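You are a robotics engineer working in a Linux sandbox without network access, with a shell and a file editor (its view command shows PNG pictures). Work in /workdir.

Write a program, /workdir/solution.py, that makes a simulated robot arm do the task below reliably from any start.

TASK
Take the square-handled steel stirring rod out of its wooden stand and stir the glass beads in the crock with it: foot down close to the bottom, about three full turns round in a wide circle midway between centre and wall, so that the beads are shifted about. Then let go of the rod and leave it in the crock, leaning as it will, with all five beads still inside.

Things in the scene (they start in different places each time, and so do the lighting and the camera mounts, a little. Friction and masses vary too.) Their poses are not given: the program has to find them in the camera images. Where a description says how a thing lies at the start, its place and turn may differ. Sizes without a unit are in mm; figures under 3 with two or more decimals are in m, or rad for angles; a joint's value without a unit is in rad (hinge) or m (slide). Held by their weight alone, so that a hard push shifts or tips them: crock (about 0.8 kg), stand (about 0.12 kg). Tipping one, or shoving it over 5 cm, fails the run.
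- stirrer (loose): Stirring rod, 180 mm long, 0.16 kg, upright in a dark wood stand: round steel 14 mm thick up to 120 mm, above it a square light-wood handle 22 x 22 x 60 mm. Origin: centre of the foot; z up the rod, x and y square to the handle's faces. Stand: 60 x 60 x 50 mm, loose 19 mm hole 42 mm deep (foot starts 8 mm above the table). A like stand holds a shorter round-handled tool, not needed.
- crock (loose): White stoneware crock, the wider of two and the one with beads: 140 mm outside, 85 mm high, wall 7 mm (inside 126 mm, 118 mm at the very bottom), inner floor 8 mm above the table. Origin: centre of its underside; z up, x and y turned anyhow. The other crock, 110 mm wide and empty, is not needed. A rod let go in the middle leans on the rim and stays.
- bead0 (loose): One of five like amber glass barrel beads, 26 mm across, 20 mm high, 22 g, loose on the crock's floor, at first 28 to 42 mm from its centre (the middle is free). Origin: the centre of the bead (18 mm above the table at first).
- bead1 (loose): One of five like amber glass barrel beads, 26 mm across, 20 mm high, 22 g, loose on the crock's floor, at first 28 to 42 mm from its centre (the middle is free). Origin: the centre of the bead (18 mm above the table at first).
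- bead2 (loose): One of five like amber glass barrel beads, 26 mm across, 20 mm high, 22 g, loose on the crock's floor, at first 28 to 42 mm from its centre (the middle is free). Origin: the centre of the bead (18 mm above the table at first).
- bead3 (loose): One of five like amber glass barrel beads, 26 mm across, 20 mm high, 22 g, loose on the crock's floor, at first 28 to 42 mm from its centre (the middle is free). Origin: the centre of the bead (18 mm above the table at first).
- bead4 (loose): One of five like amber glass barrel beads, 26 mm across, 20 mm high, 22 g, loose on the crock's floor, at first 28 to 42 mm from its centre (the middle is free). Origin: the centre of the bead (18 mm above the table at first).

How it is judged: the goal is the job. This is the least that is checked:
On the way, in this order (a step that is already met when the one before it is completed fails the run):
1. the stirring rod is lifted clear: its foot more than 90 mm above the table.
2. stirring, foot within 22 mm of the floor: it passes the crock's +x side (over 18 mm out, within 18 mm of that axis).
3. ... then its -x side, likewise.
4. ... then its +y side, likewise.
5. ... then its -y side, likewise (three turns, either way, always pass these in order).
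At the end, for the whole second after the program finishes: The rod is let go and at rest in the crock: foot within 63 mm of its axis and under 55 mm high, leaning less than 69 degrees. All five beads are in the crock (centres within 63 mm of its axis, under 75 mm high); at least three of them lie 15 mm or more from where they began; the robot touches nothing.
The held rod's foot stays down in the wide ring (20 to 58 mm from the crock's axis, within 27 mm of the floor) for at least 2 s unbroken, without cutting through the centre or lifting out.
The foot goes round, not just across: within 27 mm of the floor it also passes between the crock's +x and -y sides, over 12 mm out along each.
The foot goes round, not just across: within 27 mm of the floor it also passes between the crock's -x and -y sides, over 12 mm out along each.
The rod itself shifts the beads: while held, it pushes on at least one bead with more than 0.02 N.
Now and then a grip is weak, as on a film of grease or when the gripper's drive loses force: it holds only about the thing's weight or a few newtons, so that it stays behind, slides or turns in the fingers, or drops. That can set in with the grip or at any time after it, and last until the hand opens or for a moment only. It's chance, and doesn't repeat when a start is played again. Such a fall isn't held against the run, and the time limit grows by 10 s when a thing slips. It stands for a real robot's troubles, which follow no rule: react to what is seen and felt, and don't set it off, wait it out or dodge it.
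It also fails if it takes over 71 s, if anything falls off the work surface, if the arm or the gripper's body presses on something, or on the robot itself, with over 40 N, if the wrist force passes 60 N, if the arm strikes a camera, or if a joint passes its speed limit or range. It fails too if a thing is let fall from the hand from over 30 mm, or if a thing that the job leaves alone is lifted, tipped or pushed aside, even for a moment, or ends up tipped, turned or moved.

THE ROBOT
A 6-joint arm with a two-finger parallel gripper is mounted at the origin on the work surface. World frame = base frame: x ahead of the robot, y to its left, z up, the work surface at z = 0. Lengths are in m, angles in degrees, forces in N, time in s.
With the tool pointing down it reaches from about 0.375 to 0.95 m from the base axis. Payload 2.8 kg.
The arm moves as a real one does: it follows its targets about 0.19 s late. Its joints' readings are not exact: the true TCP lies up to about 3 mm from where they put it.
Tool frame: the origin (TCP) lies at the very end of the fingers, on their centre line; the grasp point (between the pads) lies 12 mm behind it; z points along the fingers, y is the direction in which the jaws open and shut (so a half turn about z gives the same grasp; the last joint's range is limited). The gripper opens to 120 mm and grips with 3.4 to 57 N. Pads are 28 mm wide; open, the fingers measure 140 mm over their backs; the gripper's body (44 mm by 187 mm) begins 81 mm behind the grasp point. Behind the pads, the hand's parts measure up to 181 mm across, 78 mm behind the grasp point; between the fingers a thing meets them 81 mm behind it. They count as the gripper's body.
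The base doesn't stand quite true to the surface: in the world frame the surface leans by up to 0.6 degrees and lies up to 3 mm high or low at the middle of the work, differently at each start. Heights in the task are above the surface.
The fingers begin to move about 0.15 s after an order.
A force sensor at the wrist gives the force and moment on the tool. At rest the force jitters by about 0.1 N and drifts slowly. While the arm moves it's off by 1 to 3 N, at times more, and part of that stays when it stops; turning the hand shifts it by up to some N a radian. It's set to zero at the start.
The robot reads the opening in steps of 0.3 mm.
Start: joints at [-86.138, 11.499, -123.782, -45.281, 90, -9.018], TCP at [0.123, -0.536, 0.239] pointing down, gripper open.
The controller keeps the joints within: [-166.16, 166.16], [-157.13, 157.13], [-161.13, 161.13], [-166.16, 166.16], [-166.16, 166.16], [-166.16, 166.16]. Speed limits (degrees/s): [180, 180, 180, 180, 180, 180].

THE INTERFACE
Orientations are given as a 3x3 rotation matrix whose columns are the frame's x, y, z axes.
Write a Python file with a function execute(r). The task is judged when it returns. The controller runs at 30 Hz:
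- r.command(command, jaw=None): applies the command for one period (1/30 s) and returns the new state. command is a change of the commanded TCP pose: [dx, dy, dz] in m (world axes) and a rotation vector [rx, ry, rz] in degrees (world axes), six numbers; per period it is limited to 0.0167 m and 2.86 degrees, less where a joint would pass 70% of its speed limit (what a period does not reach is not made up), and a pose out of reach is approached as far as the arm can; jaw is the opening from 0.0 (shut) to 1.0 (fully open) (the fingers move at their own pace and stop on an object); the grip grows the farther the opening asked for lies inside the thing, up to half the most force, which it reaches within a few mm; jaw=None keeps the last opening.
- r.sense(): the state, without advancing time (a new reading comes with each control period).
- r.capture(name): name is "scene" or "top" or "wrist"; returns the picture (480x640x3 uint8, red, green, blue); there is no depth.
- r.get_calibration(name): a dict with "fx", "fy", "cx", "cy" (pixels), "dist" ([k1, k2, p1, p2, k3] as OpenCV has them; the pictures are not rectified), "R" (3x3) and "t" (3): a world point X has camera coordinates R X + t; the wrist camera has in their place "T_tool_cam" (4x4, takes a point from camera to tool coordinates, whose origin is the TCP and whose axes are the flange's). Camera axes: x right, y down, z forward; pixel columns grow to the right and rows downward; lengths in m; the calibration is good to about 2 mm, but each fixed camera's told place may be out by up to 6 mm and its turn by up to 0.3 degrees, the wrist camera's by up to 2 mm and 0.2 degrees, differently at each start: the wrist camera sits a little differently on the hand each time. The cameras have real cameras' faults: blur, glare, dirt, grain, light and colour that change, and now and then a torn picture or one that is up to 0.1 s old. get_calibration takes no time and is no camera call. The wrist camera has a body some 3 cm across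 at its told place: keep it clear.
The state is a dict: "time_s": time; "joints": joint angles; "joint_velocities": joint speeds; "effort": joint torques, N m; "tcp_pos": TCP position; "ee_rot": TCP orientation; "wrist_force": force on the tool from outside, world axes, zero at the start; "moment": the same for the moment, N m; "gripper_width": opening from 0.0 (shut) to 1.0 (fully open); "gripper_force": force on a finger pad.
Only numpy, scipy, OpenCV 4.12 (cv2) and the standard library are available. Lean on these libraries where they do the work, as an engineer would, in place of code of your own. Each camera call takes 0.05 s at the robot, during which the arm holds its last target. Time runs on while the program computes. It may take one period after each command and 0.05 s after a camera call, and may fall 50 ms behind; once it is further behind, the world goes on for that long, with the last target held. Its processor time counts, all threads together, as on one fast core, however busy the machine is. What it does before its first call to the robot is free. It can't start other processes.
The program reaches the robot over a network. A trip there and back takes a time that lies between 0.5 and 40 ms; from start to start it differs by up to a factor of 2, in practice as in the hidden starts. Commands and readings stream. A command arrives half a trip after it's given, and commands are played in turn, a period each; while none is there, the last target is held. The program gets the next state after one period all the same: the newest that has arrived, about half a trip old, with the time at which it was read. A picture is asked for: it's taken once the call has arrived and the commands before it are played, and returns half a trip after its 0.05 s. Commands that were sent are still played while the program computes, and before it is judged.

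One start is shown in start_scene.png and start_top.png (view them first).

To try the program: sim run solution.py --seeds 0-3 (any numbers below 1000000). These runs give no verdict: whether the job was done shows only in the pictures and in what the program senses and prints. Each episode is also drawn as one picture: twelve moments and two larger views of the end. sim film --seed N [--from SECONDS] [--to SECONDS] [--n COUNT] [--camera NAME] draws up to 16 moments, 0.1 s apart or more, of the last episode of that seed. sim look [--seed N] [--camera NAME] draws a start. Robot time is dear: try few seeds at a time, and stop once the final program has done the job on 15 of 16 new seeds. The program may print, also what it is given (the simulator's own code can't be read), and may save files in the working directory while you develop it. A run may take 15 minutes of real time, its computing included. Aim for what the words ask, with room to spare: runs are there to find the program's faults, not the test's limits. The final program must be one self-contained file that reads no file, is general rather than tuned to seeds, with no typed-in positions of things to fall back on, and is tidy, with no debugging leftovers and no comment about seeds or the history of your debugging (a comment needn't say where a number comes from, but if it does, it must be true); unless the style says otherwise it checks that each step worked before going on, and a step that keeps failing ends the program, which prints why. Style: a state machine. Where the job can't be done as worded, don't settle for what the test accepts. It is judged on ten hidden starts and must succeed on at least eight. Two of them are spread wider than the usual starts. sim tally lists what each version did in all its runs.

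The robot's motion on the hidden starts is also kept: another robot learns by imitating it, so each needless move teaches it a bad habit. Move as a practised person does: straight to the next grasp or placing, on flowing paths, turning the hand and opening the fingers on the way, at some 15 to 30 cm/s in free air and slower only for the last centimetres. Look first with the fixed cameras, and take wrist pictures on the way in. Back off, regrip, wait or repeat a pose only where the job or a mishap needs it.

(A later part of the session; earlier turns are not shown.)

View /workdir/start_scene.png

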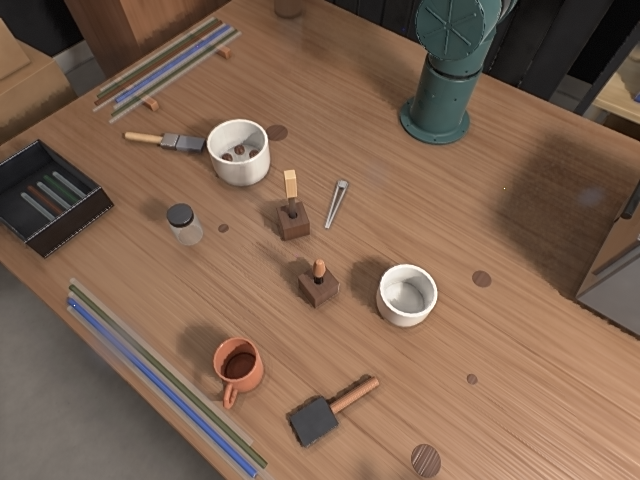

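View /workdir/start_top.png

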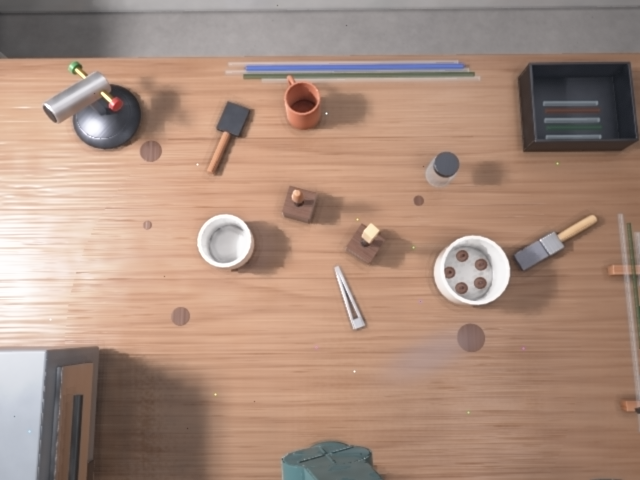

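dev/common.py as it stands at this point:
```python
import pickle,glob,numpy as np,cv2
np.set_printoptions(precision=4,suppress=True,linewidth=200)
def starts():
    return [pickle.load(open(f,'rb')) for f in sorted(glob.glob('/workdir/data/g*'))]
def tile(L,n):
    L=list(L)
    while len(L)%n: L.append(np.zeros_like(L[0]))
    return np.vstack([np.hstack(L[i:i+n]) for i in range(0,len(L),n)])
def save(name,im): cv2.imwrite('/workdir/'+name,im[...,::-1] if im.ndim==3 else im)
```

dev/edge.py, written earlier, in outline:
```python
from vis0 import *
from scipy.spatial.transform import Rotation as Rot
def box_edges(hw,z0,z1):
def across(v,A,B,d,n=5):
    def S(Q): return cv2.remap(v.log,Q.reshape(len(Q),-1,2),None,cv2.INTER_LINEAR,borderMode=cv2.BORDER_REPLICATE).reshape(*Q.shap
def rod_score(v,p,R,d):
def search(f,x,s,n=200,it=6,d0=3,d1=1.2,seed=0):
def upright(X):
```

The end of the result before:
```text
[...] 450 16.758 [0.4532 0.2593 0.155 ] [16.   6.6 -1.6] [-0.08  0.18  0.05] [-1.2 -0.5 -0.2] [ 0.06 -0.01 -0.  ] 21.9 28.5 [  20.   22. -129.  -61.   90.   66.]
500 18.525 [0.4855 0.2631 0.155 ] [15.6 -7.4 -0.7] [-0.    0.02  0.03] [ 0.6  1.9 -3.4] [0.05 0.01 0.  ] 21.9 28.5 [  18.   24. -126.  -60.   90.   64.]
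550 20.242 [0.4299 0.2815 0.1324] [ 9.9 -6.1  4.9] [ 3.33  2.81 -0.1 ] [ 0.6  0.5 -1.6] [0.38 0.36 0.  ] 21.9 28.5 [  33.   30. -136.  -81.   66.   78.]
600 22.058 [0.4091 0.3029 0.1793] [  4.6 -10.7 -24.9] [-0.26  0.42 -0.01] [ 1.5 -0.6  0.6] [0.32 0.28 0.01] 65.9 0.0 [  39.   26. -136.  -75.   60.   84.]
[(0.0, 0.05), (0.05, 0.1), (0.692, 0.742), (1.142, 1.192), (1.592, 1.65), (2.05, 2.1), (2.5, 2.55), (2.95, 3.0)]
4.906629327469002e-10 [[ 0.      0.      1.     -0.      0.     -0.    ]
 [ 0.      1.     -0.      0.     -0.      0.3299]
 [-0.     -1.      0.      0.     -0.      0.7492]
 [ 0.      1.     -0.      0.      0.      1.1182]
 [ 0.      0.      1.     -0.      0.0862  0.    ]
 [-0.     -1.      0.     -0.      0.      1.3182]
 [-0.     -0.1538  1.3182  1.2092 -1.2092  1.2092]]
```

```bash
cd /workdir/dev; sim tally; python3 -c "
from common import *
L=[]
for k,f in enumerate(['219508752','219511494','219507626']):
  d=pickle.load(open(f'../data/r{f}.pkl','rb'))
  for i in (9,14,15,17,19,22,27,30): L.append(cv2.resize(d['pics'][i][1][190:440,270:390],None,fx=2,fy=2,interpolation=cv2.INTER_CUBIC))
  M=np.array([l[2]['moment'] for l in d['log'][310:520]]);print((np.hypot(M[:,0],M[:,1])/.29).round(1))
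save('m1.png',tile(L,8))
"
```

View /workdir/m1.png

```text
version 1, dev/grab.py: 16 runs, on seeds 0-15; peak wrist force 1 N, highest fall 0 mm, largest shift of a thing to be left alone 0 mm
version 2, dev/proto.py: 3 runs, on seeds 0-2; peak wrist force 4 N, highest fall 0 mm, largest shift of a thing to be left alone 9 mm
The program as it stands hasn't run.
[0.2 0.2 0.  0.1 0.2 0.6 0.5 0.3 0.2 0.2 0.2 0.2 0.1 0.1 0.1 0.1 0.2 0.1 0.3 0.8 0.4 0.3 0.3 0.3 0.8 2.1 4.2 3.  1.8 1.3 0.5 0.5 0.2 0.1 0.1 0.2 1.  1.1 0.7 0.3 0.3 0.4 0.9 0.6 0.1 0.2 0.2 0.2 1.
 2.4 0.9 0.4 0.1 0.4 1.4 0.9 0.2 0.3 0.1 0.1 0.2 0.2 0.4 0.2 0.2 0.8 2.  0.3 0.1 0.1 0.1 1.1 2.9 2.2 0.  0.4 0.2 0.1 0.  0.6 0.3 0.4 0.2 0.1 0.2 0.8 0.6 0.5 0.2 0.3 0.4 0.2 0.2 0.2 0.2 0.2 1.4 1.8
 1.8 2.6 3.1 0.6 0.8 0.6 0.2 0.2 0.1 0.2 0.2 0.2 0.2 0.2 0.2 0.1 0.2 0.5 0.2 0.1 0.2 0.2 0.2 0.2 0.2 0.2 0.1 0.1 0.1 0.  0.  0.2 0.1 0.  0.5 0.5 0.  0.3 0.2 0.1 0.2 0.6 0.7 0.1 0.3 0.1 0.3 1.  1.2
 0.5 0.5 0.5 0.2 0.2 0.2 0.2 0.1 0.2 0.1 1.7 2.2 2.8 3.5 2.5 0.1 0.6 0.2 0.2 0.2 0.2 0.2 0.3 0.2 0.2 0.2 0.1 0.2 0.6 0.2 0.1 0.2 0.1 0.2 0.2 0.2 0.1 0.1 0.1 0.1 0.  0.  0.2 0.1 0.2 0.7 0.4 0.2 0.4
 0.3 0.2 0.1 0.2 0.2 0.5 0.3 0.2 0.2 0.2 0.2 0.2 0.2 0.2]
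[0.1 0.2 0.1 0.2 0.2 0.3 0.  0.2 0.1 0.1 0.2 0.1 0.2 0.2 0.8 0.5 0.2 0.3 0.6 0.3 0.1 0.6 0.7 0.2 0.4 0.3 0.3 0.5 0.1 0.2 0.4 0.2 1.2 0.9 0.7 0.2 0.1 0.1 0.1 0.2 0.2 0.2 0.1 0.2 0.1 0.4 0.4 0.1 0.2
 0.2 0.1 0.1 0.1 0.1 0.1 0.2 0.1 0.1 0.2 0.3 0.5 0.1 0.6 0.7 0.7 0.1 0.1 0.5 0.5 0.2 0.2 0.2 0.2 0.1 0.1 0.  0.4 0.5 0.1 0.3 0.3 0.1 0.2 0.2 0.1 0.2 0.4 0.1 0.2 0.2 0.2 0.2 1.5 1.3 0.6 0.1 0.1 0.
 0.1 0.2 0.1 0.1 0.1 0.3 0.  0.4 0.3 0.1 0.2 0.2 0.1 0.1 0.2 0.1 0.1 0.2 0.1 0.2 0.1 0.3 0.5 0.1 0.1 0.7 0.6 0.  0.3 0.2 0.1 0.2 0.2 0.2 0.2 0.2 0.1 0.  0.4 0.5 0.1 0.3 0.3 0.2 0.2 0.2 0.1 0.2 0.2
 0.2 0.2 0.3 0.3 0.2 0.2 0.7 0.5 0.1 0.2 0.  0.1 0.2 0.1 0.1 0.1 0.2 0.  0.4 0.4 0.1 0.2 0.2 0.1 0.1 0.2 0.1 0.2 0.1 0.1 0.2 0.1 0.3 0.5 0.1 0.1 0.7 0.6 0.1 0.3 0.2 0.1 0.2 0.3 0.4 0.2 0.4 0.7 0.7
 0.2 0.2 0.3 0.2 0.2 0.2 0.1 0.1 0.2 0.2 0.1 0.6 0.5 0.4]
[0.  0.1 0.2 0.2 0.  0.5 0.3 0.1 0.2 0.2 0.3 0.3 0.2 0.1 0.1 0.  0.1 0.2 0.5 0.8 0.3 0.3 0.3 0.2 0.1 0.3 0.7 0.6 0.1 0.2 0.1 0.2 0.2 0.2 2.5 3.4 3.1 2.9 3.  2.5 2.4 1.7 0.6 0.5 0.4 0.9 2.  2.5 2.4
 1.4 0.5 0.2 0.2 0.6 1.8 0.9 0.2 0.2 0.1 0.2 0.3 0.2 0.2 0.1 1.5 1.2 0.2 0.3 0.4 0.6 2.5 2.8 0.7 0.8 0.1 0.1 0.7 0.6 0.5 0.2 1.2 2.2 2.9 3.3 3.3 3.3 2.  0.3 1.1 0.1 0.3 0.5 0.2 0.1 0.2 0.1 0.1 0.7
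 1.6 2.2 3.3 2.9 0.1 0.3 0.5 2.3 3.5 3.8 3.  2.1 0.4 0.3 0.1 0.4 0.4 0.5 0.1 0.1 0.2 0.3 0.3 0.1 0.2 0.1 0.1 0.2 0.1 0.2 0.1 0.1 0.1 0.3 0.7 0.5 0.1 0.3 0.2 0.2 0.3 0.2 0.2 0.2 0.1 0.8 1.6 0.7 1.7
 2.3 2.3 1.3 0.6 0.3 0.3 0.4 0.3 0.1 0.1 0.1 0.1 0.1 0.1 1.4 0.2 0.4 0.2 0.1 1.5 2.4 2.9 2.8 2.  0.5 0.2 0.1 0.  0.5 0.2 0.1 0.2 0.2 0.3 0.1 0.2 0.1 0.1 0.1 0.2 0.2 0.1 0.1 0.2 0.4 0.9 0.3 0.3 0.3
 0.2 0.2 0.1 0.1 0.3 0.5 0.2 0.1 0.2 0.1 0.1 0.1 0.1 0.1]
```

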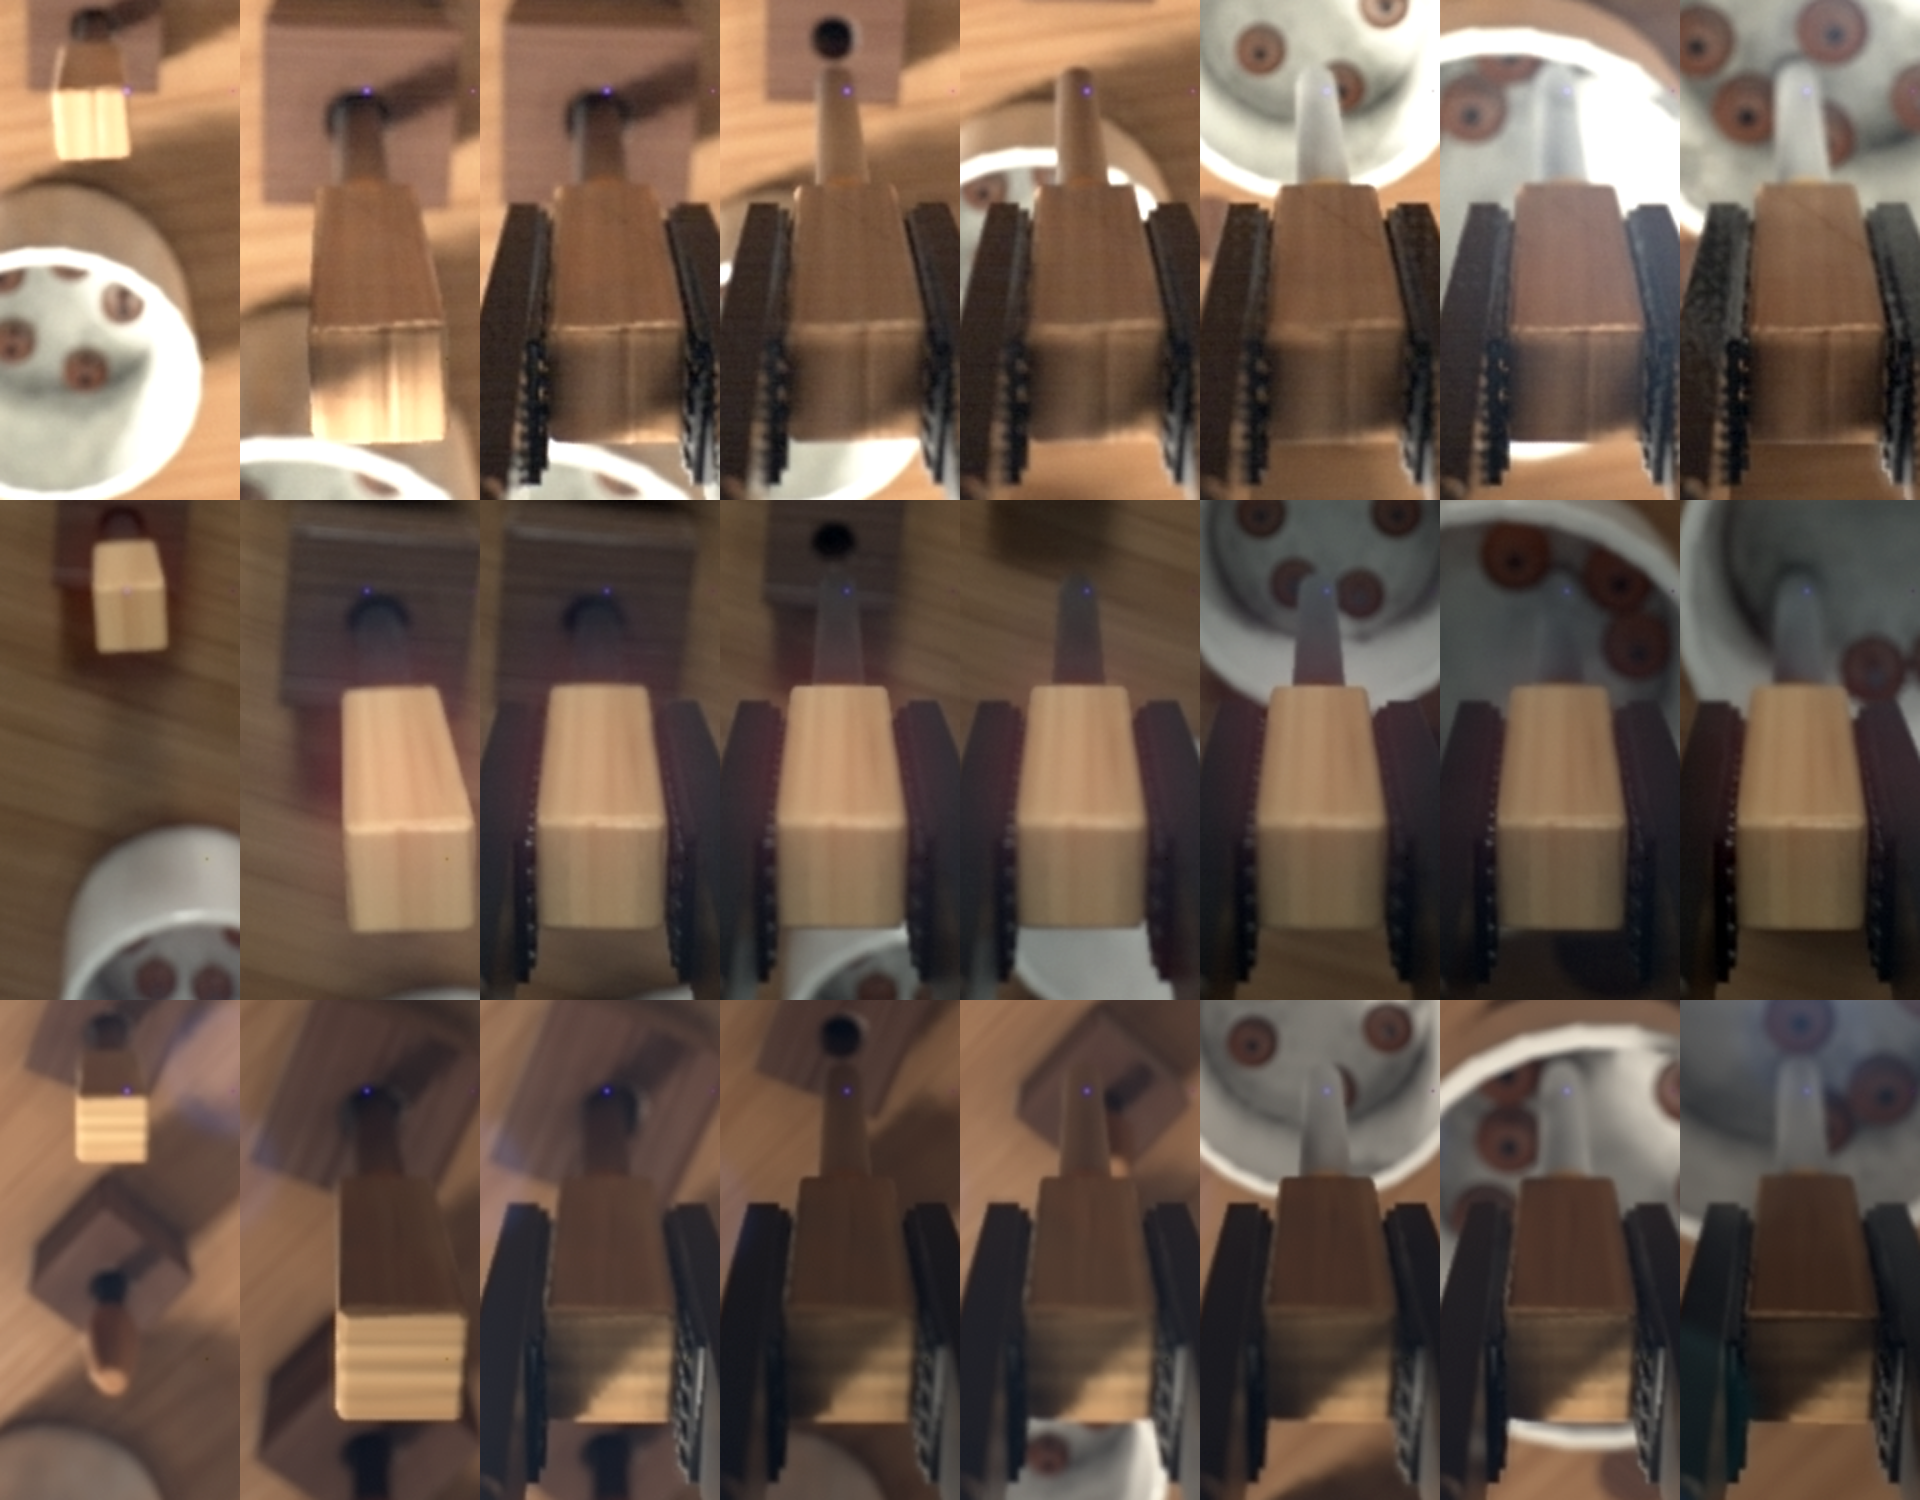

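```bash
cd /workdir/dev; cat > an2.py <<'E'
from common import *
from edge import *
import time
Ds=[pickle.load(open(f'../data/r{f}.pkl','rb')) for f in ['219508752','219511494','219507626']]
def wv(d,i,tool=False):
    n,im,a,b,k=d['pics'][i];c=d['cal']['wrist'];T=np.eye(4)
    if not tool: T[:3,:3]=b['ee_rot'];T[:3,3]=b['tcp_pos']
    T=np.linalg.inv(T@c['T_tool_cam']);return View(im,c,T[:3,:3],T[:3,3]),(b['tcp_pos']-a['tcp_pos'])/(b['time_s']-a['time_s']),b
def crock_score(v,X,d):
    a=np.linspace(0,2*np.pi,48,endpoint=False);u=np.c_[np.cos(a),np.sin(a),0*a];t=u[:,[1,0,2]]*[-1,1,0]*.004
    o=0
    for r,w in((.07,1),(.063,.5)):
        P=X[:,None]+r*u;c,L=across(v,P-t,P+t,d,2);o=o+w*(c/(c+.4)).mean(1)
    return o
for d,q,c in zip(Ds,[(.616,.197),(.640,-.09),(.669,-.015)],[(.46,.246),(.42,-.202),(.476,.234)]):
    for i in range(7,15):
        v,vel,b=wv(d,i);t=time.process_time()
        yaw=np.arctan2(*d['pics'][14][3]['ee_rot'][[1,0],0])
        def f(X,dd):
            p,R=upright(X);p[:,2]+=X[:,3];return rod_score(v,p,R,dd)
        x,s=search(f,[*q,yaw,0],[.005,.005,.15,.004],it=8,d0=5,d1=1.5)
        print(i,(vel*1000).round(0),(x[[0,1,3]]*1000).round(1),np.degrees(x[2]).round(1),s.round(2),round(time.process_time()-t,3))
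    for i in range(20,34):
        v,vel,b=wv(d,i);t=time.process_time()
        x,s=search(lambda X,dd:crock_score(v,X,dd),[*c,.085],[.005,.005,.003],n=100,it=7,d0=6,d1=1.5)
        print('   ',i,(vel*1000).round(0),(x*1000).round(1),s.round(2),round(time.process_time()-t,3))
    P=np.array([l[2]['tcp_pos'] for l in d['log']]);T=np.array([l[2]['time_s'] for l in d['log']])
    print('radius',np.linalg.norm(P[350:470,:2]-c,axis=1).mean())
print((np.linalg.norm(np.diff(P,axis=0),axis=1)/np.diff(T)*1000)[380:440].round(0))
E
OMP_NUM_THREADS=1 python3 an2.py
```

```text
7 [133. 282.  11.] [617.8 204.2 -14.6] 2.8 0.39 0.019
8 [ 80. 192.   7.] [618.3 208.1  -1. ] 1.2 0.35 0.017
9 [25. 57. -1.] [617.6 200.2   2.5] -4.8 0.49 0.016
10 [-0.  1. -1.] [616.3 196.7   2.2] -3.0 0.52 0.016
11 [ 34.   3. -43.] [618.8 196.8   1.6] -2.9 0.5 0.016
12 [  -3.    0. -171.] [615.9 196.6  -6.3] -3.5 0.53 0.016
13 [  -8.   -1. -164.] [611.6 196.2 -12.4] -7.0 0.41 0.016
14 [-2. -1. -3.] [610.6 195.9  -4.7] -2.7 0.38 0.016
    20 [-123.   40.    2.] [455.7 248.2  88.3] 0.55 0.027
    21 [-78.  25.   1.] [458.3 247.1  92.7] 0.54 0.041
    22 [-1. -0. -1.] [462.2 246.   90. ] 0.65 0.049
    23 [ -13.   -2. -130.] [461.  245.3  87.1] 0.65 0.027
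    24 [   1.    0. -172.] [462.  246.5  80.7] 0.63 0.028
    25 [ -4.  -1. -86.] [461.  246.   77.7] 0.59 0.028
    26 [ -66. -100.  -14.] [454.3 242.8  86.8] 0.58 0.028
    27 [40. 95. -4.] [458.2 252.   88.5] 0.61 0.028
    28 [ -34. -102.    5.] [454.5 243.4  87.7] 0.58 0.028
    29 [ 40. 100.  -1.] [458.  252.5  88.7] 0.64 0.028
    30 [ -45. -100.   -2.] [453.6 243.5  87.2] 0.59 0.028
    31 [41. 99. -2.] [456.6 251.3  88.2] 0.65 0.028
    32 [ 30. -48.   0.] [456.4 244.8  88.1] 0.59 0.028
    33 [-15.  -0.  -5.] [453.8 247.3  86.3] 0.65 0.028
radius 0.03332240935206465
7 [142. 173.  11.] [645.1 -80.  -15.7] 18.5 0.47 0.016
8 [ 89. 117.   4.] [643.2 -90.3  -9.5] 21.6 0.61 0.016
9 [25. 36.  1.] [639.2 -97.1  -9. ] 21.6 0.68 0.016
10 [1. 1. 1.] [637.6 -98.8  -9.1] 19.5 0.69 0.016
11 [ 31. -11. -45.] [641.2 -99.   -9.4] 19.7 0.68 0.016
12 [  -3.    2. -172.] [638.6 -98.3 -17.1] 22.6 0.67 0.016
13 [  -7.    2. -164.] [637.4 -98.8 -16.4] 22.8 0.64 0.016
14 [-1.  1. -2.] [636.7 -99.4  -9. ] 22.9 0.56 0.016
    20 [-175.  -90.    1.] [ 417.3 -210.7   73. ] 0.38 0.027
    21 [-109.  -56.    0.] [ 405.6 -219.4   87.2] 0.5 0.027
    22 [-1. -1.  0.] [ 416.2 -213.    84.9] 0.79 0.027
    23 [  -5.    8. -120.] [ 415.6 -212.2   79.6] 0.78 0.027
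    24 [  -0.   -1. -172.] [ 415.9 -212.9   76.8] 0.73 0.027
    25 [ -4.   1. -86.] [ 415.7 -212.5   80.7] 0.72 0.027
    26 [-50. -95.  -1.] [ 413.5 -217.9   83.2] 0.73 0.027
    27 [49. 96.  1.] [ 418.3 -208.3   84.9] 0.69 0.027
    28 [-46. -92.  -1.] [ 413.6 -217.6   83.5] 0.74 0.027
    29 [47. 95.  1.] [ 418.2 -208.3   85. ] 0.68 0.028
    30 [-45. -95.   1.] [ 413.7 -218.1   82.9] 0.73 0.029
    31 [47. 95.  0.] [ 418.3 -208.4   85.1] 0.68 0.028
    32 [ 62. -65.  31.] [ 419.5 -216.5   85.5] 0.72 0.027
    33 [-3.  7. -0.] [ 415.6 -212.    81.8] 0.75 0.027
radius 0.033486780581865085
7 [153. 201.  12.] [672.8   1.8 -16.1] -42.2 0.43 0.016
8 [ 96. 136.   2.] [669.5 -10.1  -2.6] -68.0 0.36 0.016
9 [28. 42.  2.] [664.5 -14.7 -11.4] -49.3 0.46 0.016
10 [1. 1. 0.] [663.6 -16.8 -10.5] -42.7 0.53 0.016
11 [ 32.  -7. -44.] [667.5 -18.  -10.5] -43.1 0.52 0.016
12 [  -4.    1. -173.] [664.3 -17.5 -15.8] -43.1 0.51 0.016
13 [  -9.    2. -166.] [664.7 -18.  -10.8] -44.1 0.43 0.016
14 [-1.  0. -2.] [660.6 -14.7 -11.1] -47.6 0.53 0.018
    20 [-152.  198.    1.] [466.9 239.3  89.9] 0.55 0.027
    21 [-98. 126.  -0.] [469.  237.8  87.4] 0.58 0.027
    22 [-2.  1. -1.] [474.9 232.8  84.3] 0.78 0.027
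    23 [ -12.   -3. -130.] [473.8 231.9  82.3] 0.75 0.028
    24 [   0.    1. -172.] [474.8 233.6  75.2] 0.7 0.027
    25 [ -3.  -0. -86.] [474.2 233.7  78.6] 0.66 0.027
    26 [-33. -89.  12.] [473.2 229.3  83.7] 0.63 0.028
    27 [35. 96. -7.] [473.5 236.3  82.3] 0.72 0.027
    28 [-41. -92.   3.] [469.8 228.8  83.1] 0.63 0.027
    29 [ 39. 101.  -2.] [475.1 239.7  82.5] 0.68 0.027
    30 [-44. -93.   1.] [469.3 226.5  83.3] 0.64 0.028
    31 [42. 99. -2.] [473.3 235.9  82.5] 0.66 0.027
    32 [ 29. -49.   1.] [473.4 228.3  83. ] 0.7 0.028
    33 [-6. -0. -3.] [471.8 230.6  81.8] 0.66 0.027
radius 0.03336651811159051
[ 84. 118. 138. 137. 120. 103.  99. 102. 102. 100.  97.  98. 101. 105. 106. 104. 102.  98. 103.  96.  73.  77.  89.  93.  98. 100.  99.  99. 109.  91.  89. 109. 117. 120. 104. 102. 105. 108. 108.
 110.  94.  99. 100. 109. 104. 106. 104. 104. 108.  88.  70.  77.  93.  94.  96.  99. 105. 105. 102. 100.]
```

```bash
cd /workdir; cat > solution.py <<'E'
"""Take the square-handled rod out of its stand, stir the beads, leave the rod in the crock.

Parts: camera views and edge models (seeing), the Arm (moving), the Job (state machine).
Lengths are in m, angles in rad, times in s.
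"""
from collections import namedtuple

import cv2
import numpy as np
from scipy.ndimage import median_filter
from scipy.spatial.transform import Rotation as Rot

cv2.setNumThreads(1)
rad = np.radians
norm = np.linalg.norm
UP = np.array([0., 0., 1.])

# The things.
ROD_LENGTH, SHAFT_LENGTH, SHAFT_RADIUS = 0.180, 0.120, 0.007
HANDLE_MID, HANDLE_HALF = 0.150, 0.011
FLOOR = 0.008                    # height of the crock's floor, and of the stand's hole bottom
STAND_TOP = 0.050
RIM_HEIGHT, RIM_INNER, RIM_OUTER = 0.085, 0.063, 0.070

# The robot.
PERIOD, SHOT_TIME = 1 / 30, 0.05
JAW_SPAN = 0.120
GRASP_POINT = np.array([0., 0., -0.012])
START_TCP, START_YAW = np.array([0.123, -0.536, 0.239]), rad(-77.12)

# The plan.
JAW_READY = 0.060 / JAW_SPAN
HOVER = 0.125                    # length of the straight run in to the handle
CARRY_HEIGHT = 0.145             # of the foot
STIR_HEIGHT = FLOOR + 0.007      # of the foot
STIR_RADIUS, STIR_TURNS, TURN_TIME = 0.033, 3, 2.0
LEAN = rad(33)                   # a rod with its foot in the middle meets the rim at about 37 deg


# ------------------------------------------------------------------ camera views

class View:
    """A picture with its camera; X_camera = R X + t."""

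    def __init__(self, picture, calibration, R=None, t=None):
        self.cal = calibration
        self.R = np.array(calibration["R"] if R is None else R, float)
        self.t = np.array(calibration["t"] if t is None else t, float)
        smooth = cv2.GaussianBlur(picture.astype(np.float32), (0, 0), 0.8)
        # Differences of logarithms hardly depend on the exposure.
        self.log = cv2.log(smooth + np.float32(0.15 * smooth[::8, ::8].mean() + 1))

    def moved(self, R, t):
        """The same picture, for points given in a frame whose origin is t and whose axes are R."""
        view = object.__new__(View)
        view.cal, view.log, view.R, view.t = self.cal, self.log, self.R @ R, self.R @ t + self.t
        return view

    @property
    def eye(self):
        return -self.R.T @ self.t

    def project(self, points):
        c = self.cal
        X = (points.reshape(-1, 3) @ self.R.T + self.t).astype(np.float32)
        z = np.maximum(X[:, 2], 1e-3)
        x, y = X[:, 0] / z, X[:, 1] / z
        k1, k2, p1, p2, k3 = map(float, c["dist"])
        q = np.minimum(x * x + y * y, 1.2)
        k = 1 + q * (k1 + q * (k2 + q * k3))
        u = c["fx"] * (x * k + 2 * p1 * x * y + p2 * (q + 2 * x * x)) + c["cx"]
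        v = c["fy"] * (y * k + p1 * (q + 2 * y * y) + 2 * p2 * x * y) + c["cy"]
        return np.stack([u, v], -1).astype(np.float32).reshape(*points.shape[:-1], 2)

    def sample(self, pixels):
        flat = pixels.reshape(len(pixels), -1, 2)
        values = cv2.remap(self.log, flat, None, cv2.INTER_LINEAR, borderMode=cv2.BORDER_REPLICATE)
        return values.reshape(*pixels.shape[:-1], 3)

    def colour(self, points):
        return self.sample(self.project(points))

    def edges(self, starts, ends, reach, count=4):
        """Colour step (0 to 1) across each segment, `reach` pixels to either side, and its length."""
        a, b = self.project(starts), self.project(ends)
        along = b - a
        length = np.hypot(along[..., 0], along[..., 1])
        side = along[..., ::-1] * np.float32([reach, -reach]) / (length[..., None] + 1e-3)
        step = 0
        for share in np.linspace(0.15, 0.85, count, dtype=np.float32):
            step = step + self.sample(a + share * along + side) - self.sample(a + share * along - side)
        step = norm(step, axis=-1) / count
        return step / (step + 0.4), length


def optimise(score, x, spread, reach=(5, 1.5), count=200, rounds=7):
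    """Cross-entropy search for the best of score(candidates, reach), from coarse edges to fine."""
    rng = np.random.default_rng(0)
    x, cov = np.array(x, float), np.diag(np.square(spread))
    for pixels in np.geomspace(*reach, rounds):
        X = rng.multivariate_normal(x, cov, count, method="cholesky")
        X[0] = x
        best = X[np.argsort(-score(X, pixels))[:count // 10]]
        x = best[:5].mean(0)
        cov = 0.8 * (best - x).T @ (best - x) / len(best) + 0.1 * cov
    return x, float(score(x[None], reach[1])[0])


# ------------------------------------------------------------------ edge models

def handle_edges():
    """Middle, half vector and the two faces' normals of each edge of the handle, in the rod's frame."""
    half = np.diag([HANDLE_HALF, HANDLE_HALF, ROD_LENGTH - HANDLE_MID])
    axes = np.eye(3)
    rows = [(HANDLE_MID * UP + a * half[k - 1] + b * half[k - 2], half[k], a * axes[k - 1], b * axes[k - 2])
            for k in range(3) for a in (-1, 1) for b in (-1, 1)]
    return map(np.array, zip(*rows))


EDGE_MID, EDGE_HALF, EDGE_FACE_A, EDGE_FACE_B = handle_edges()
CROSS_EDGES = EDGE_HALF[:, 1] != 0          # those that run from one finger to the other


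def handle_score(view, foot, axes, reach, which=slice(None)):
    """How well the handle's visible edges show, for each of many rod poses."""
    mid, half = EDGE_MID[which], EDGE_HALF[which]
    ray = np.einsum("nji,nj->ni", axes, view.eye - foot)[:, None] - mid
    a, b = (ray * EDGE_FACE_A[which]).sum(-1) > 0, (ray * EDGE_FACE_B[which]).sum(-1) > 0
    turn = axes.transpose(0, 2, 1)
    step, length = view.edges(foot[:, None] + (mid - half) @ turn, foot[:, None] + (mid + half) @ turn, reach)
    weight = ((a ^ b) + 0.5 * (a & b)) * np.sqrt(length)
    return (weight * step).sum(1) / (weight.sum(1) + 1e-6)


def shaft_score(view, foot, axes, reach):
    """The same for the two sides of the shaft and the end of the foot."""
    axis = axes[:, :, 2]
    side = np.cross(axis, view.eye - foot)
    side *= SHAFT_RADIUS / (norm(side, axis=1, keepdims=True) + 1e-9)
    knots = foot[:, None] + np.linspace(0, SHAFT_LENGTH - 0.015, 4)[:, None] * axis[:, None]
    left, right = knots + side[:, None], knots - side[:, None]
    tip = np.cross(side, axis)[:, None] * -0.8
    starts = np.concatenate([left[:, :-1], right[:, :-1], (left[:, :1] * .8 + right[:, :1] * .2) + tip], 1)
    ends = np.concatenate([left[:, 1:], right[:, 1:], (left[:, :1] * .2 + right[:, :1] * .8) + tip], 1)
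    return view.edges(starts, ends, reach, 3)[0].mean(1)


def rim_score(view, centres, reach):
    angle = np.linspace(0, 2 * np.pi, 36, endpoint=False)
    out = np.c_[np.cos(angle), np.sin(angle), 0 * angle]
    along = 0.004 * np.cross(UP, out)
    total = 0
    for radius, weight in ((RIM_OUTER, 2 / 3), (RIM_INNER, 1 / 3)):
        points = centres[:, None] + radius * out
        total = total + weight * view.edges(points - along, points + along, reach, 2)[0].mean(1)
    return total


def held(X):
    """Rod poses in the tool frame from (length from foot to grasp point, offset, angle to the fingers)."""
    length, offset, angle = X.T
    axes = Rot.from_euler("y", np.pi - angle).as_matrix()
    return GRASP_POINT - length[:, None] * axes[:, :, 2] - offset[:, None] * axes[:, :, 0], axes


def see_grip(view, grip):
    """Where the rod sits between the fingers; `view` is in the tool frame, `grip` is the last belief."""
    def score(X, reach):
        foot, axes = held(X)
        change = np.abs(X - grip) / [0.02, 0.004, rad(25)]
        return (handle_score(view, foot, axes, reach, CROSS_EDGES) + 0.7 * shaft_score(view, foot, axes, reach)
                - 0.04 * change.sum(1))

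    slide, turn = np.meshgrid(np.arange(-0.006, 0.04, 0.002), rad(np.arange(-40, 41, 2.5)))
    X = grip + np.c_[slide.ravel(), np.zeros(slide.size), turn.ravel()]
    starts = (grip, X[score(X, 3).argmax()])
    fits = [optimise(score, x, [0.002, 0.001, rad(1.5)], (3, 1.5), 100, 4) for x in starts]
    return max(fits, key=lambda fit: fit[1])
E
cd dev; cat > an3.py <<'E'
from common import *
import sys,time;sys.path.insert(0,'..')
from solution import *
Ds=[pickle.load(open(f'../data/r{f}.pkl','rb')) for f in ['219508752','219511494','219507626']]
for d in Ds:
    c=d['cal']['wrist'];T=np.linalg.inv(c['T_tool_cam']);g=np.array([.149,0,0])
    for i in range(15,34):
        t=time.process_time();v=View(d['pics'][i][1],c,T[:3,:3],T[:3,3])
        x,s=see_grip(v,g)
        if i==15:g=x
        print(i,(x[:2]*1000).round(1),np.degrees(x[2]).round(1),round(s,2),(held(x[None])[0][0]*1000).round(1),round(time.process_time()-t,3))
E
OMP_NUM_THREADS=1 python3 an3.py
```

```text
15 [148.  -0.] -0.3 0.57 [  0.8   0.  136. ] 0.087
16 [147.   -0.5] 1.8 0.58 [ -5.    0.  134.9] 0.044
17 [148.    0.6] -1.2 0.57 [  3.6   0.  136. ] 0.018
18 [147.9   0. ] -0.2 0.65 [  0.5   0.  135.9] 0.02
19 [150.5  -2.1] 1.0 0.6 [ -4.7   0.  138.4] 0.021
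20 [149.9  -1.5] 1.4 0.61 [ -5.3   0.  137.8] 0.02
21 [149.5  -1.3] 1.8 0.55 [ -6.1   0.  137.4] 0.02
22 [147.6  -1.2] 0.5 0.65 [ -2.5   0.  135.6] 0.02
23 [149.1  -1.2] 1.5 0.63 [ -5.   0. 137.] 0.02
24 [149.1  -1.1] 1.1 0.63 [ -4.1   0.  137.1] 0.02
25 [146.8  -0.7] 0.7 0.53 [ -2.5   0.  134.7] 0.02
26 [146.1  -0.1] 0.6 0.7 [ -1.5   0.  134.1] 0.02
27 [148.2  -1.2] 1.1 0.68 [ -4.2   0.  136.2] 0.019
28 [146.4  -0.1] 0.7 0.68 [ -1.9   0.  134.4] 0.019
29 [148.4  -1.3] 1.0 0.72 [ -3.8   0.  136.3] 0.02
30 [146.4  -0.1] 0.8 0.7 [ -2.1   0.  134.4] 0.019
31 [148.1  -1.2] 1.1 0.74 [ -4.1   0.  136.1] 0.019
32 [149.3  -1.2] -0.1 0.61 [ -1.    0.  137.3] 0.019
33 [147.5  -0.2] -0.0 0.76 [ -0.2   0.  135.5] 0.019
15 [148.9  -0.1] 3.9 0.59 [-10.2   0.  136.6] 0.02
16 [149.   -0.1] 3.7 0.63 [ -9.8   0.  136.7] 0.019
17 [149.1  -0.5] 3.3 0.72 [ -9.2   0.  136.9] 0.018
18 [148.4  -1.7] -0.0 0.65 [ -1.7   0.  136.4] 0.019
19 [149.3  -0.5] 3.5 0.68 [ -9.5   0.  137. ] 0.019
20 [149.5  -0.6] 3.1 0.81 [ -8.7   0.  137.3] 0.02
21 [149.   -0.2] 3.9 0.63 [-10.4   0.  136.6] 0.021
22 [148.4  -0.1] 4.7 0.64 [-12.2   0.  135.8] 0.022
23 [152.7  -2.3] 2.2 0.62 [ -8.1   0.  140.5] 0.02
24 [150.1  -0.9] 2.8 0.65 [ -8.3   0.  137.9] 0.02
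25 [148.4  -0.1] 3.7 0.73 [ -9.8   0.  136.1] 0.021
26 [148.6  -0.2] 3.7 0.73 [ -9.7   0.  136.3] 0.02
27 [147.8  -0. ] 4.5 0.59 [-11.5   0.  135.4] 0.02
28 [149.   -0.3] 3.4 0.74 [ -9.2   0.  136.7] 0.021
29 [151.5  -1.9] 2.0 0.59 [ -7.2   0.  139.4] 0.02
30 [150.9  -1.3] 2.2 0.67 [ -7.2   0.  138.7] 0.019
31 [151.   -1.5] 2.0 0.59 [ -6.7   0.  138.9] 0.02
32 [148.7  -0.3] 3.8 0.59 [-10.2   0.  136.3] 0.019
33 [146.6  -0.8] 0.1 0.48 [ -1.2   0.  134.6] 0.018
15 [151.1   0.7] 0.3 0.54 [ -0.    0.  139.1] 0.02
16 [152.8   0.6] -4.4 0.56 [ 12.3   0.  140.4] 0.023
17 [150.9   0.1] 1.8 0.55 [ -4.7   0.  138.9] 0.02
18 [151.2   0.8] -0.5 0.49 [  2.2   0.  139.2] 0.019
19 [150.8  -0. ] 2.0 0.44 [ -5.2   0.  138.7] 0.021
20 [148.4   0.7] 2.2 0.58 [ -4.9   0.  136.3] 0.02
21 [153.9  -0.9] 2.0 0.48 [ -6.4   0.  141.8] 0.023
22 [153.1  -0.5] 2.3 0.53 [ -6.7   0.  141. ] 0.023
23 [154.1  -1.1] 2.0 0.53 [ -6.4   0.  142. ] 0.02
24 [153.6  -0.9] 1.8 0.48 [ -5.7   0.  141.5] 0.019
25 [151.2   0.6] 3.4 0.41 [ -8.3   0.  138.9] 0.019
26 [154.3  -1.1] 1.2 0.53 [ -4.2   0.  142.2] 0.019
27 [148.4   0.7] 2.3 0.66 [ -5.4   0.  136.3] 0.02
28 [154.2  -1.1] 0.1 0.6 [ -1.3   0.  142.2] 0.02
29 [150.1   0.1] -0.9 0.52 [  2.4   0.  138.1] 0.02
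30 [151.    0.1] 0.2 0.6 [ -0.3   0.  139. ] 0.019
31 [146.5   0.6] -2.2 0.49 [  6.2   0.  134.4] 0.02
32 [154.3   1.7] -6.0 0.56 [ 17.9   0.  141.3] 0.019
33 [152.1   0. ] 0.4 0.67 [ -1.1   0.  140.1] 0.019
```

```bash
cd /workdir/dev; cat > an3.py <<'E'
from common import *
import sys,time;sys.path.insert(0,'..')
from solution import *
Ds=[pickle.load(open(f'../data/r{f}.pkl','rb')) for f in ['219508752','219511494','219507626']]
def see(view,grip,free):
    def score(X,reach):
        foot,axes=held(X)
        ch=np.abs(X-grip)/[0.02,0.01,rad(25)]
        return handle_score(view,foot,axes,reach,CROSS_EDGES)-0.04*ch.sum(1)
    if free: return optimise(score,grip,[.003,.003,rad(2)],(4,1.5),300,7)
    slide, turn = np.meshgrid(np.arange(-0.006, 0.04, 0.002), rad(np.arange(-40, 41, 2.)))
    X = grip + np.c_[slide.ravel(), np.zeros(slide.size), turn.ravel()]
    fits = [optimise(score, x, [0.001, 1e-6, rad(1)], (2.5, 1.5), 100, 3) for x in (grip, X[score(X, 3).argmax()])]
    return max(fits, key=lambda fit: fit[1])
L=[]
for d in Ds:
    c=d['cal']['wrist'];T=np.linalg.inv(c['T_tool_cam']);g=np.array([.149,0,0])
    for i in range(15,34):
        t=time.process_time();v=View(d['pics'][i][1],c,T[:3,:3],T[:3,3])
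        x,s=see(v,g,i==15)
        if i==15:g=x
        L.append(cv2.resize(d['pics'][i][1][210:430,315:345],None,fx=1,fy=4,interpolation=cv2.INTER_CUBIC))
        print(i,(x[:2]*1000).round(1),np.degrees(x[2]).round(1),round(s,2),(held(x[None])[0][0]*1000).round(1),round(time.process_time()-t,3))
save('m1.png',np.hstack(L))
E
OMP_NUM_THREADS=1 python3 an3.py
```

View /workdir/m1.png

```text
15 [147.9  -0. ] -0.1 0.36 [  0.3   0.  135.9] 0.111
16 [146.2  -0. ] 1.9 0.4 [ -4.8   0.  134.1] 0.1
17 [148.  -0.] -0.2 0.38 [  0.5   0.  136. ] 0.025
18 [148.2  -0. ] -0.5 0.41 [  1.3   0.  136.2] 0.058
19 [146.4  -0. ] 2.5 0.4 [ -6.3   0.  134.3] 0.023
20 [145.7  -0. ] 1.8 0.4 [ -4.5   0.  133.7] 0.025
21 [145.7  -0. ] 1.8 0.36 [ -4.6   0.  133.7] 0.025
22 [145.6  -0. ] 1.8 0.43 [ -4.7   0.  133.5] 0.025
23 [146.9  -0. ] 2.5 0.4 [ -6.4   0.  134.8] 0.023
24 [147.1  -0. ] 2.1 0.37 [ -5.4   0.  135. ] 0.025
25 [145.7  -0. ] 0.9 0.31 [ -2.4   0.  133.6] 0.024
26 [145.6  -0. ] 1.2 0.45 [ -3.    0.  133.6] 0.025
27 [146.5  -0. ] 1.1 0.51 [ -2.9   0.  134.4] 0.025
28 [145.9  -0. ] 1.0 0.44 [ -2.6   0.  133.9] 0.027
29 [146.4  -0. ] 1.1 0.49 [ -3.    0.  134.4] 0.023
30 [145.8  -0. ] 1.1 0.45 [ -2.8   0.  133.8] 0.025
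31 [146.2  -0. ] 1.2 0.5 [ -3.2   0.  134.2] 0.023
32 [147.4  -0. ] 0.4 0.34 [ -1.1   0.  135.4] 0.024
33 [146.9  -0. ] 0.3 0.49 [ -0.7   0.  134.9] 0.024
15 [155.1  -3.6] 1.4 0.48 [ -7.3   0.  142.9] 0.027
16 [155.   -3.6] 1.4 0.56 [ -7.3   0.  142.8] 0.024
17 [154.4  -3.6] 1.7 0.5 [ -8.2   0.  142.2] 0.025
18 [151.5  -3.6] -0.3 0.43 [ -2.7   0.  139.5] 0.024
19 [154.5  -3.6] 1.8 0.49 [ -8.5   0.  142.3] 0.028
20 [154.5  -3.6] 1.4 0.55 [ -7.4   0.  142.3] 0.015
21 [154.9  -3.6] 1.6 0.48 [ -7.8   0.  142.8] 0.031
22 [155.   -3.6] 1.5 0.39 [ -7.7   0.  142.8] 0.025
23 [155.   -3.6] 1.5 0.37 [ -7.6   0.  142.9] 0.028
24 [154.9  -3.6] 1.5 0.44 [ -7.6   0.  142.7] 0.024
25 [154.5  -3.6] 1.4 0.56 [ -7.3   0.  142.4] 0.026
26 [154.6  -3.6] 1.4 0.5 [ -7.2   0.  142.5] 0.024
27 [154.4  -3.6] 1.5 0.55 [ -7.8   0.  142.3] 0.027
28 [154.5  -3.6] 1.4 0.52 [ -7.3   0.  142.4] 0.024
29 [154.5  -3.6] 1.3 0.54 [ -7.2   0.  142.4] 0.026
30 [154.6  -3.6] 1.3 0.52 [ -7.2   0.  142.4] 0.024
31 [154.5  -3.6] 1.2 0.54 [ -6.9   0.  142.4] 0.027
32 [154.4  -3.6] 1.8 0.55 [ -8.4   0.  142.2] 0.024
33 [154.   -3.6] 0.9 0.37 [ -6.    0.  141.9] 0.026
15 [150.7   0.4] 1.2 0.39 [ -2.7   0.  138.7] 0.026
16 [150.1   0.4] 2.2 0.42 [ -5.3   0.  138.1] 0.027
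17 [150.2   0.4] 2.1 0.43 [ -5.1   0.  138.1] 0.015
18 [151.6   0.4] 0.1 0.36 [  0.1   0.  139.6] 0.014
19 [149.8   0.4] 2.0 0.34 [ -4.9   0.  137.7] 0.022
20 [148.9   0.4] 2.1 0.43 [ -5.    0.  136.8] 0.027
21 [151.4   0.4] 3.0 0.35 [ -7.4   0.  139.2] 0.024
22 [151.4   0.4] 3.1 0.4 [ -7.7   0.  139.2] 0.027
23 [151.3   0.4] 3.1 0.41 [ -7.9   0.  139.1] 0.023
24 [151.3   0.4] 3.0 0.41 [ -7.5   0.  139.2] 0.024
25 [151.3   0.4] 3.1 0.34 [ -7.7   0.  139.1] 0.02
26 [151.    0.4] 3.6 0.4 [ -9.    0.  138.8] 0.023
27 [149.    0.4] 2.2 0.49 [ -5.3   0.  136.9] 0.019
28 [151.6   0.4] 2.5 0.35 [ -6.3   0.  139.5] 0.022
29 [149.3   0.4] -0.5 0.43 [  1.8   0.  137.3] 0.022
30 [150.2   0.4] 0.9 0.37 [ -1.8   0.  138.1] 0.025
31 [149.7   0.4] 1.1 0.37 [ -2.4   0.  137.7] 0.025
32 [151.5   0.4] 2.8 0.32 [ -6.9   0.  139.3] 0.026
33 [151.1   0.4] 1.3 0.5 [ -3.1   0.  139. ] 0.025
```

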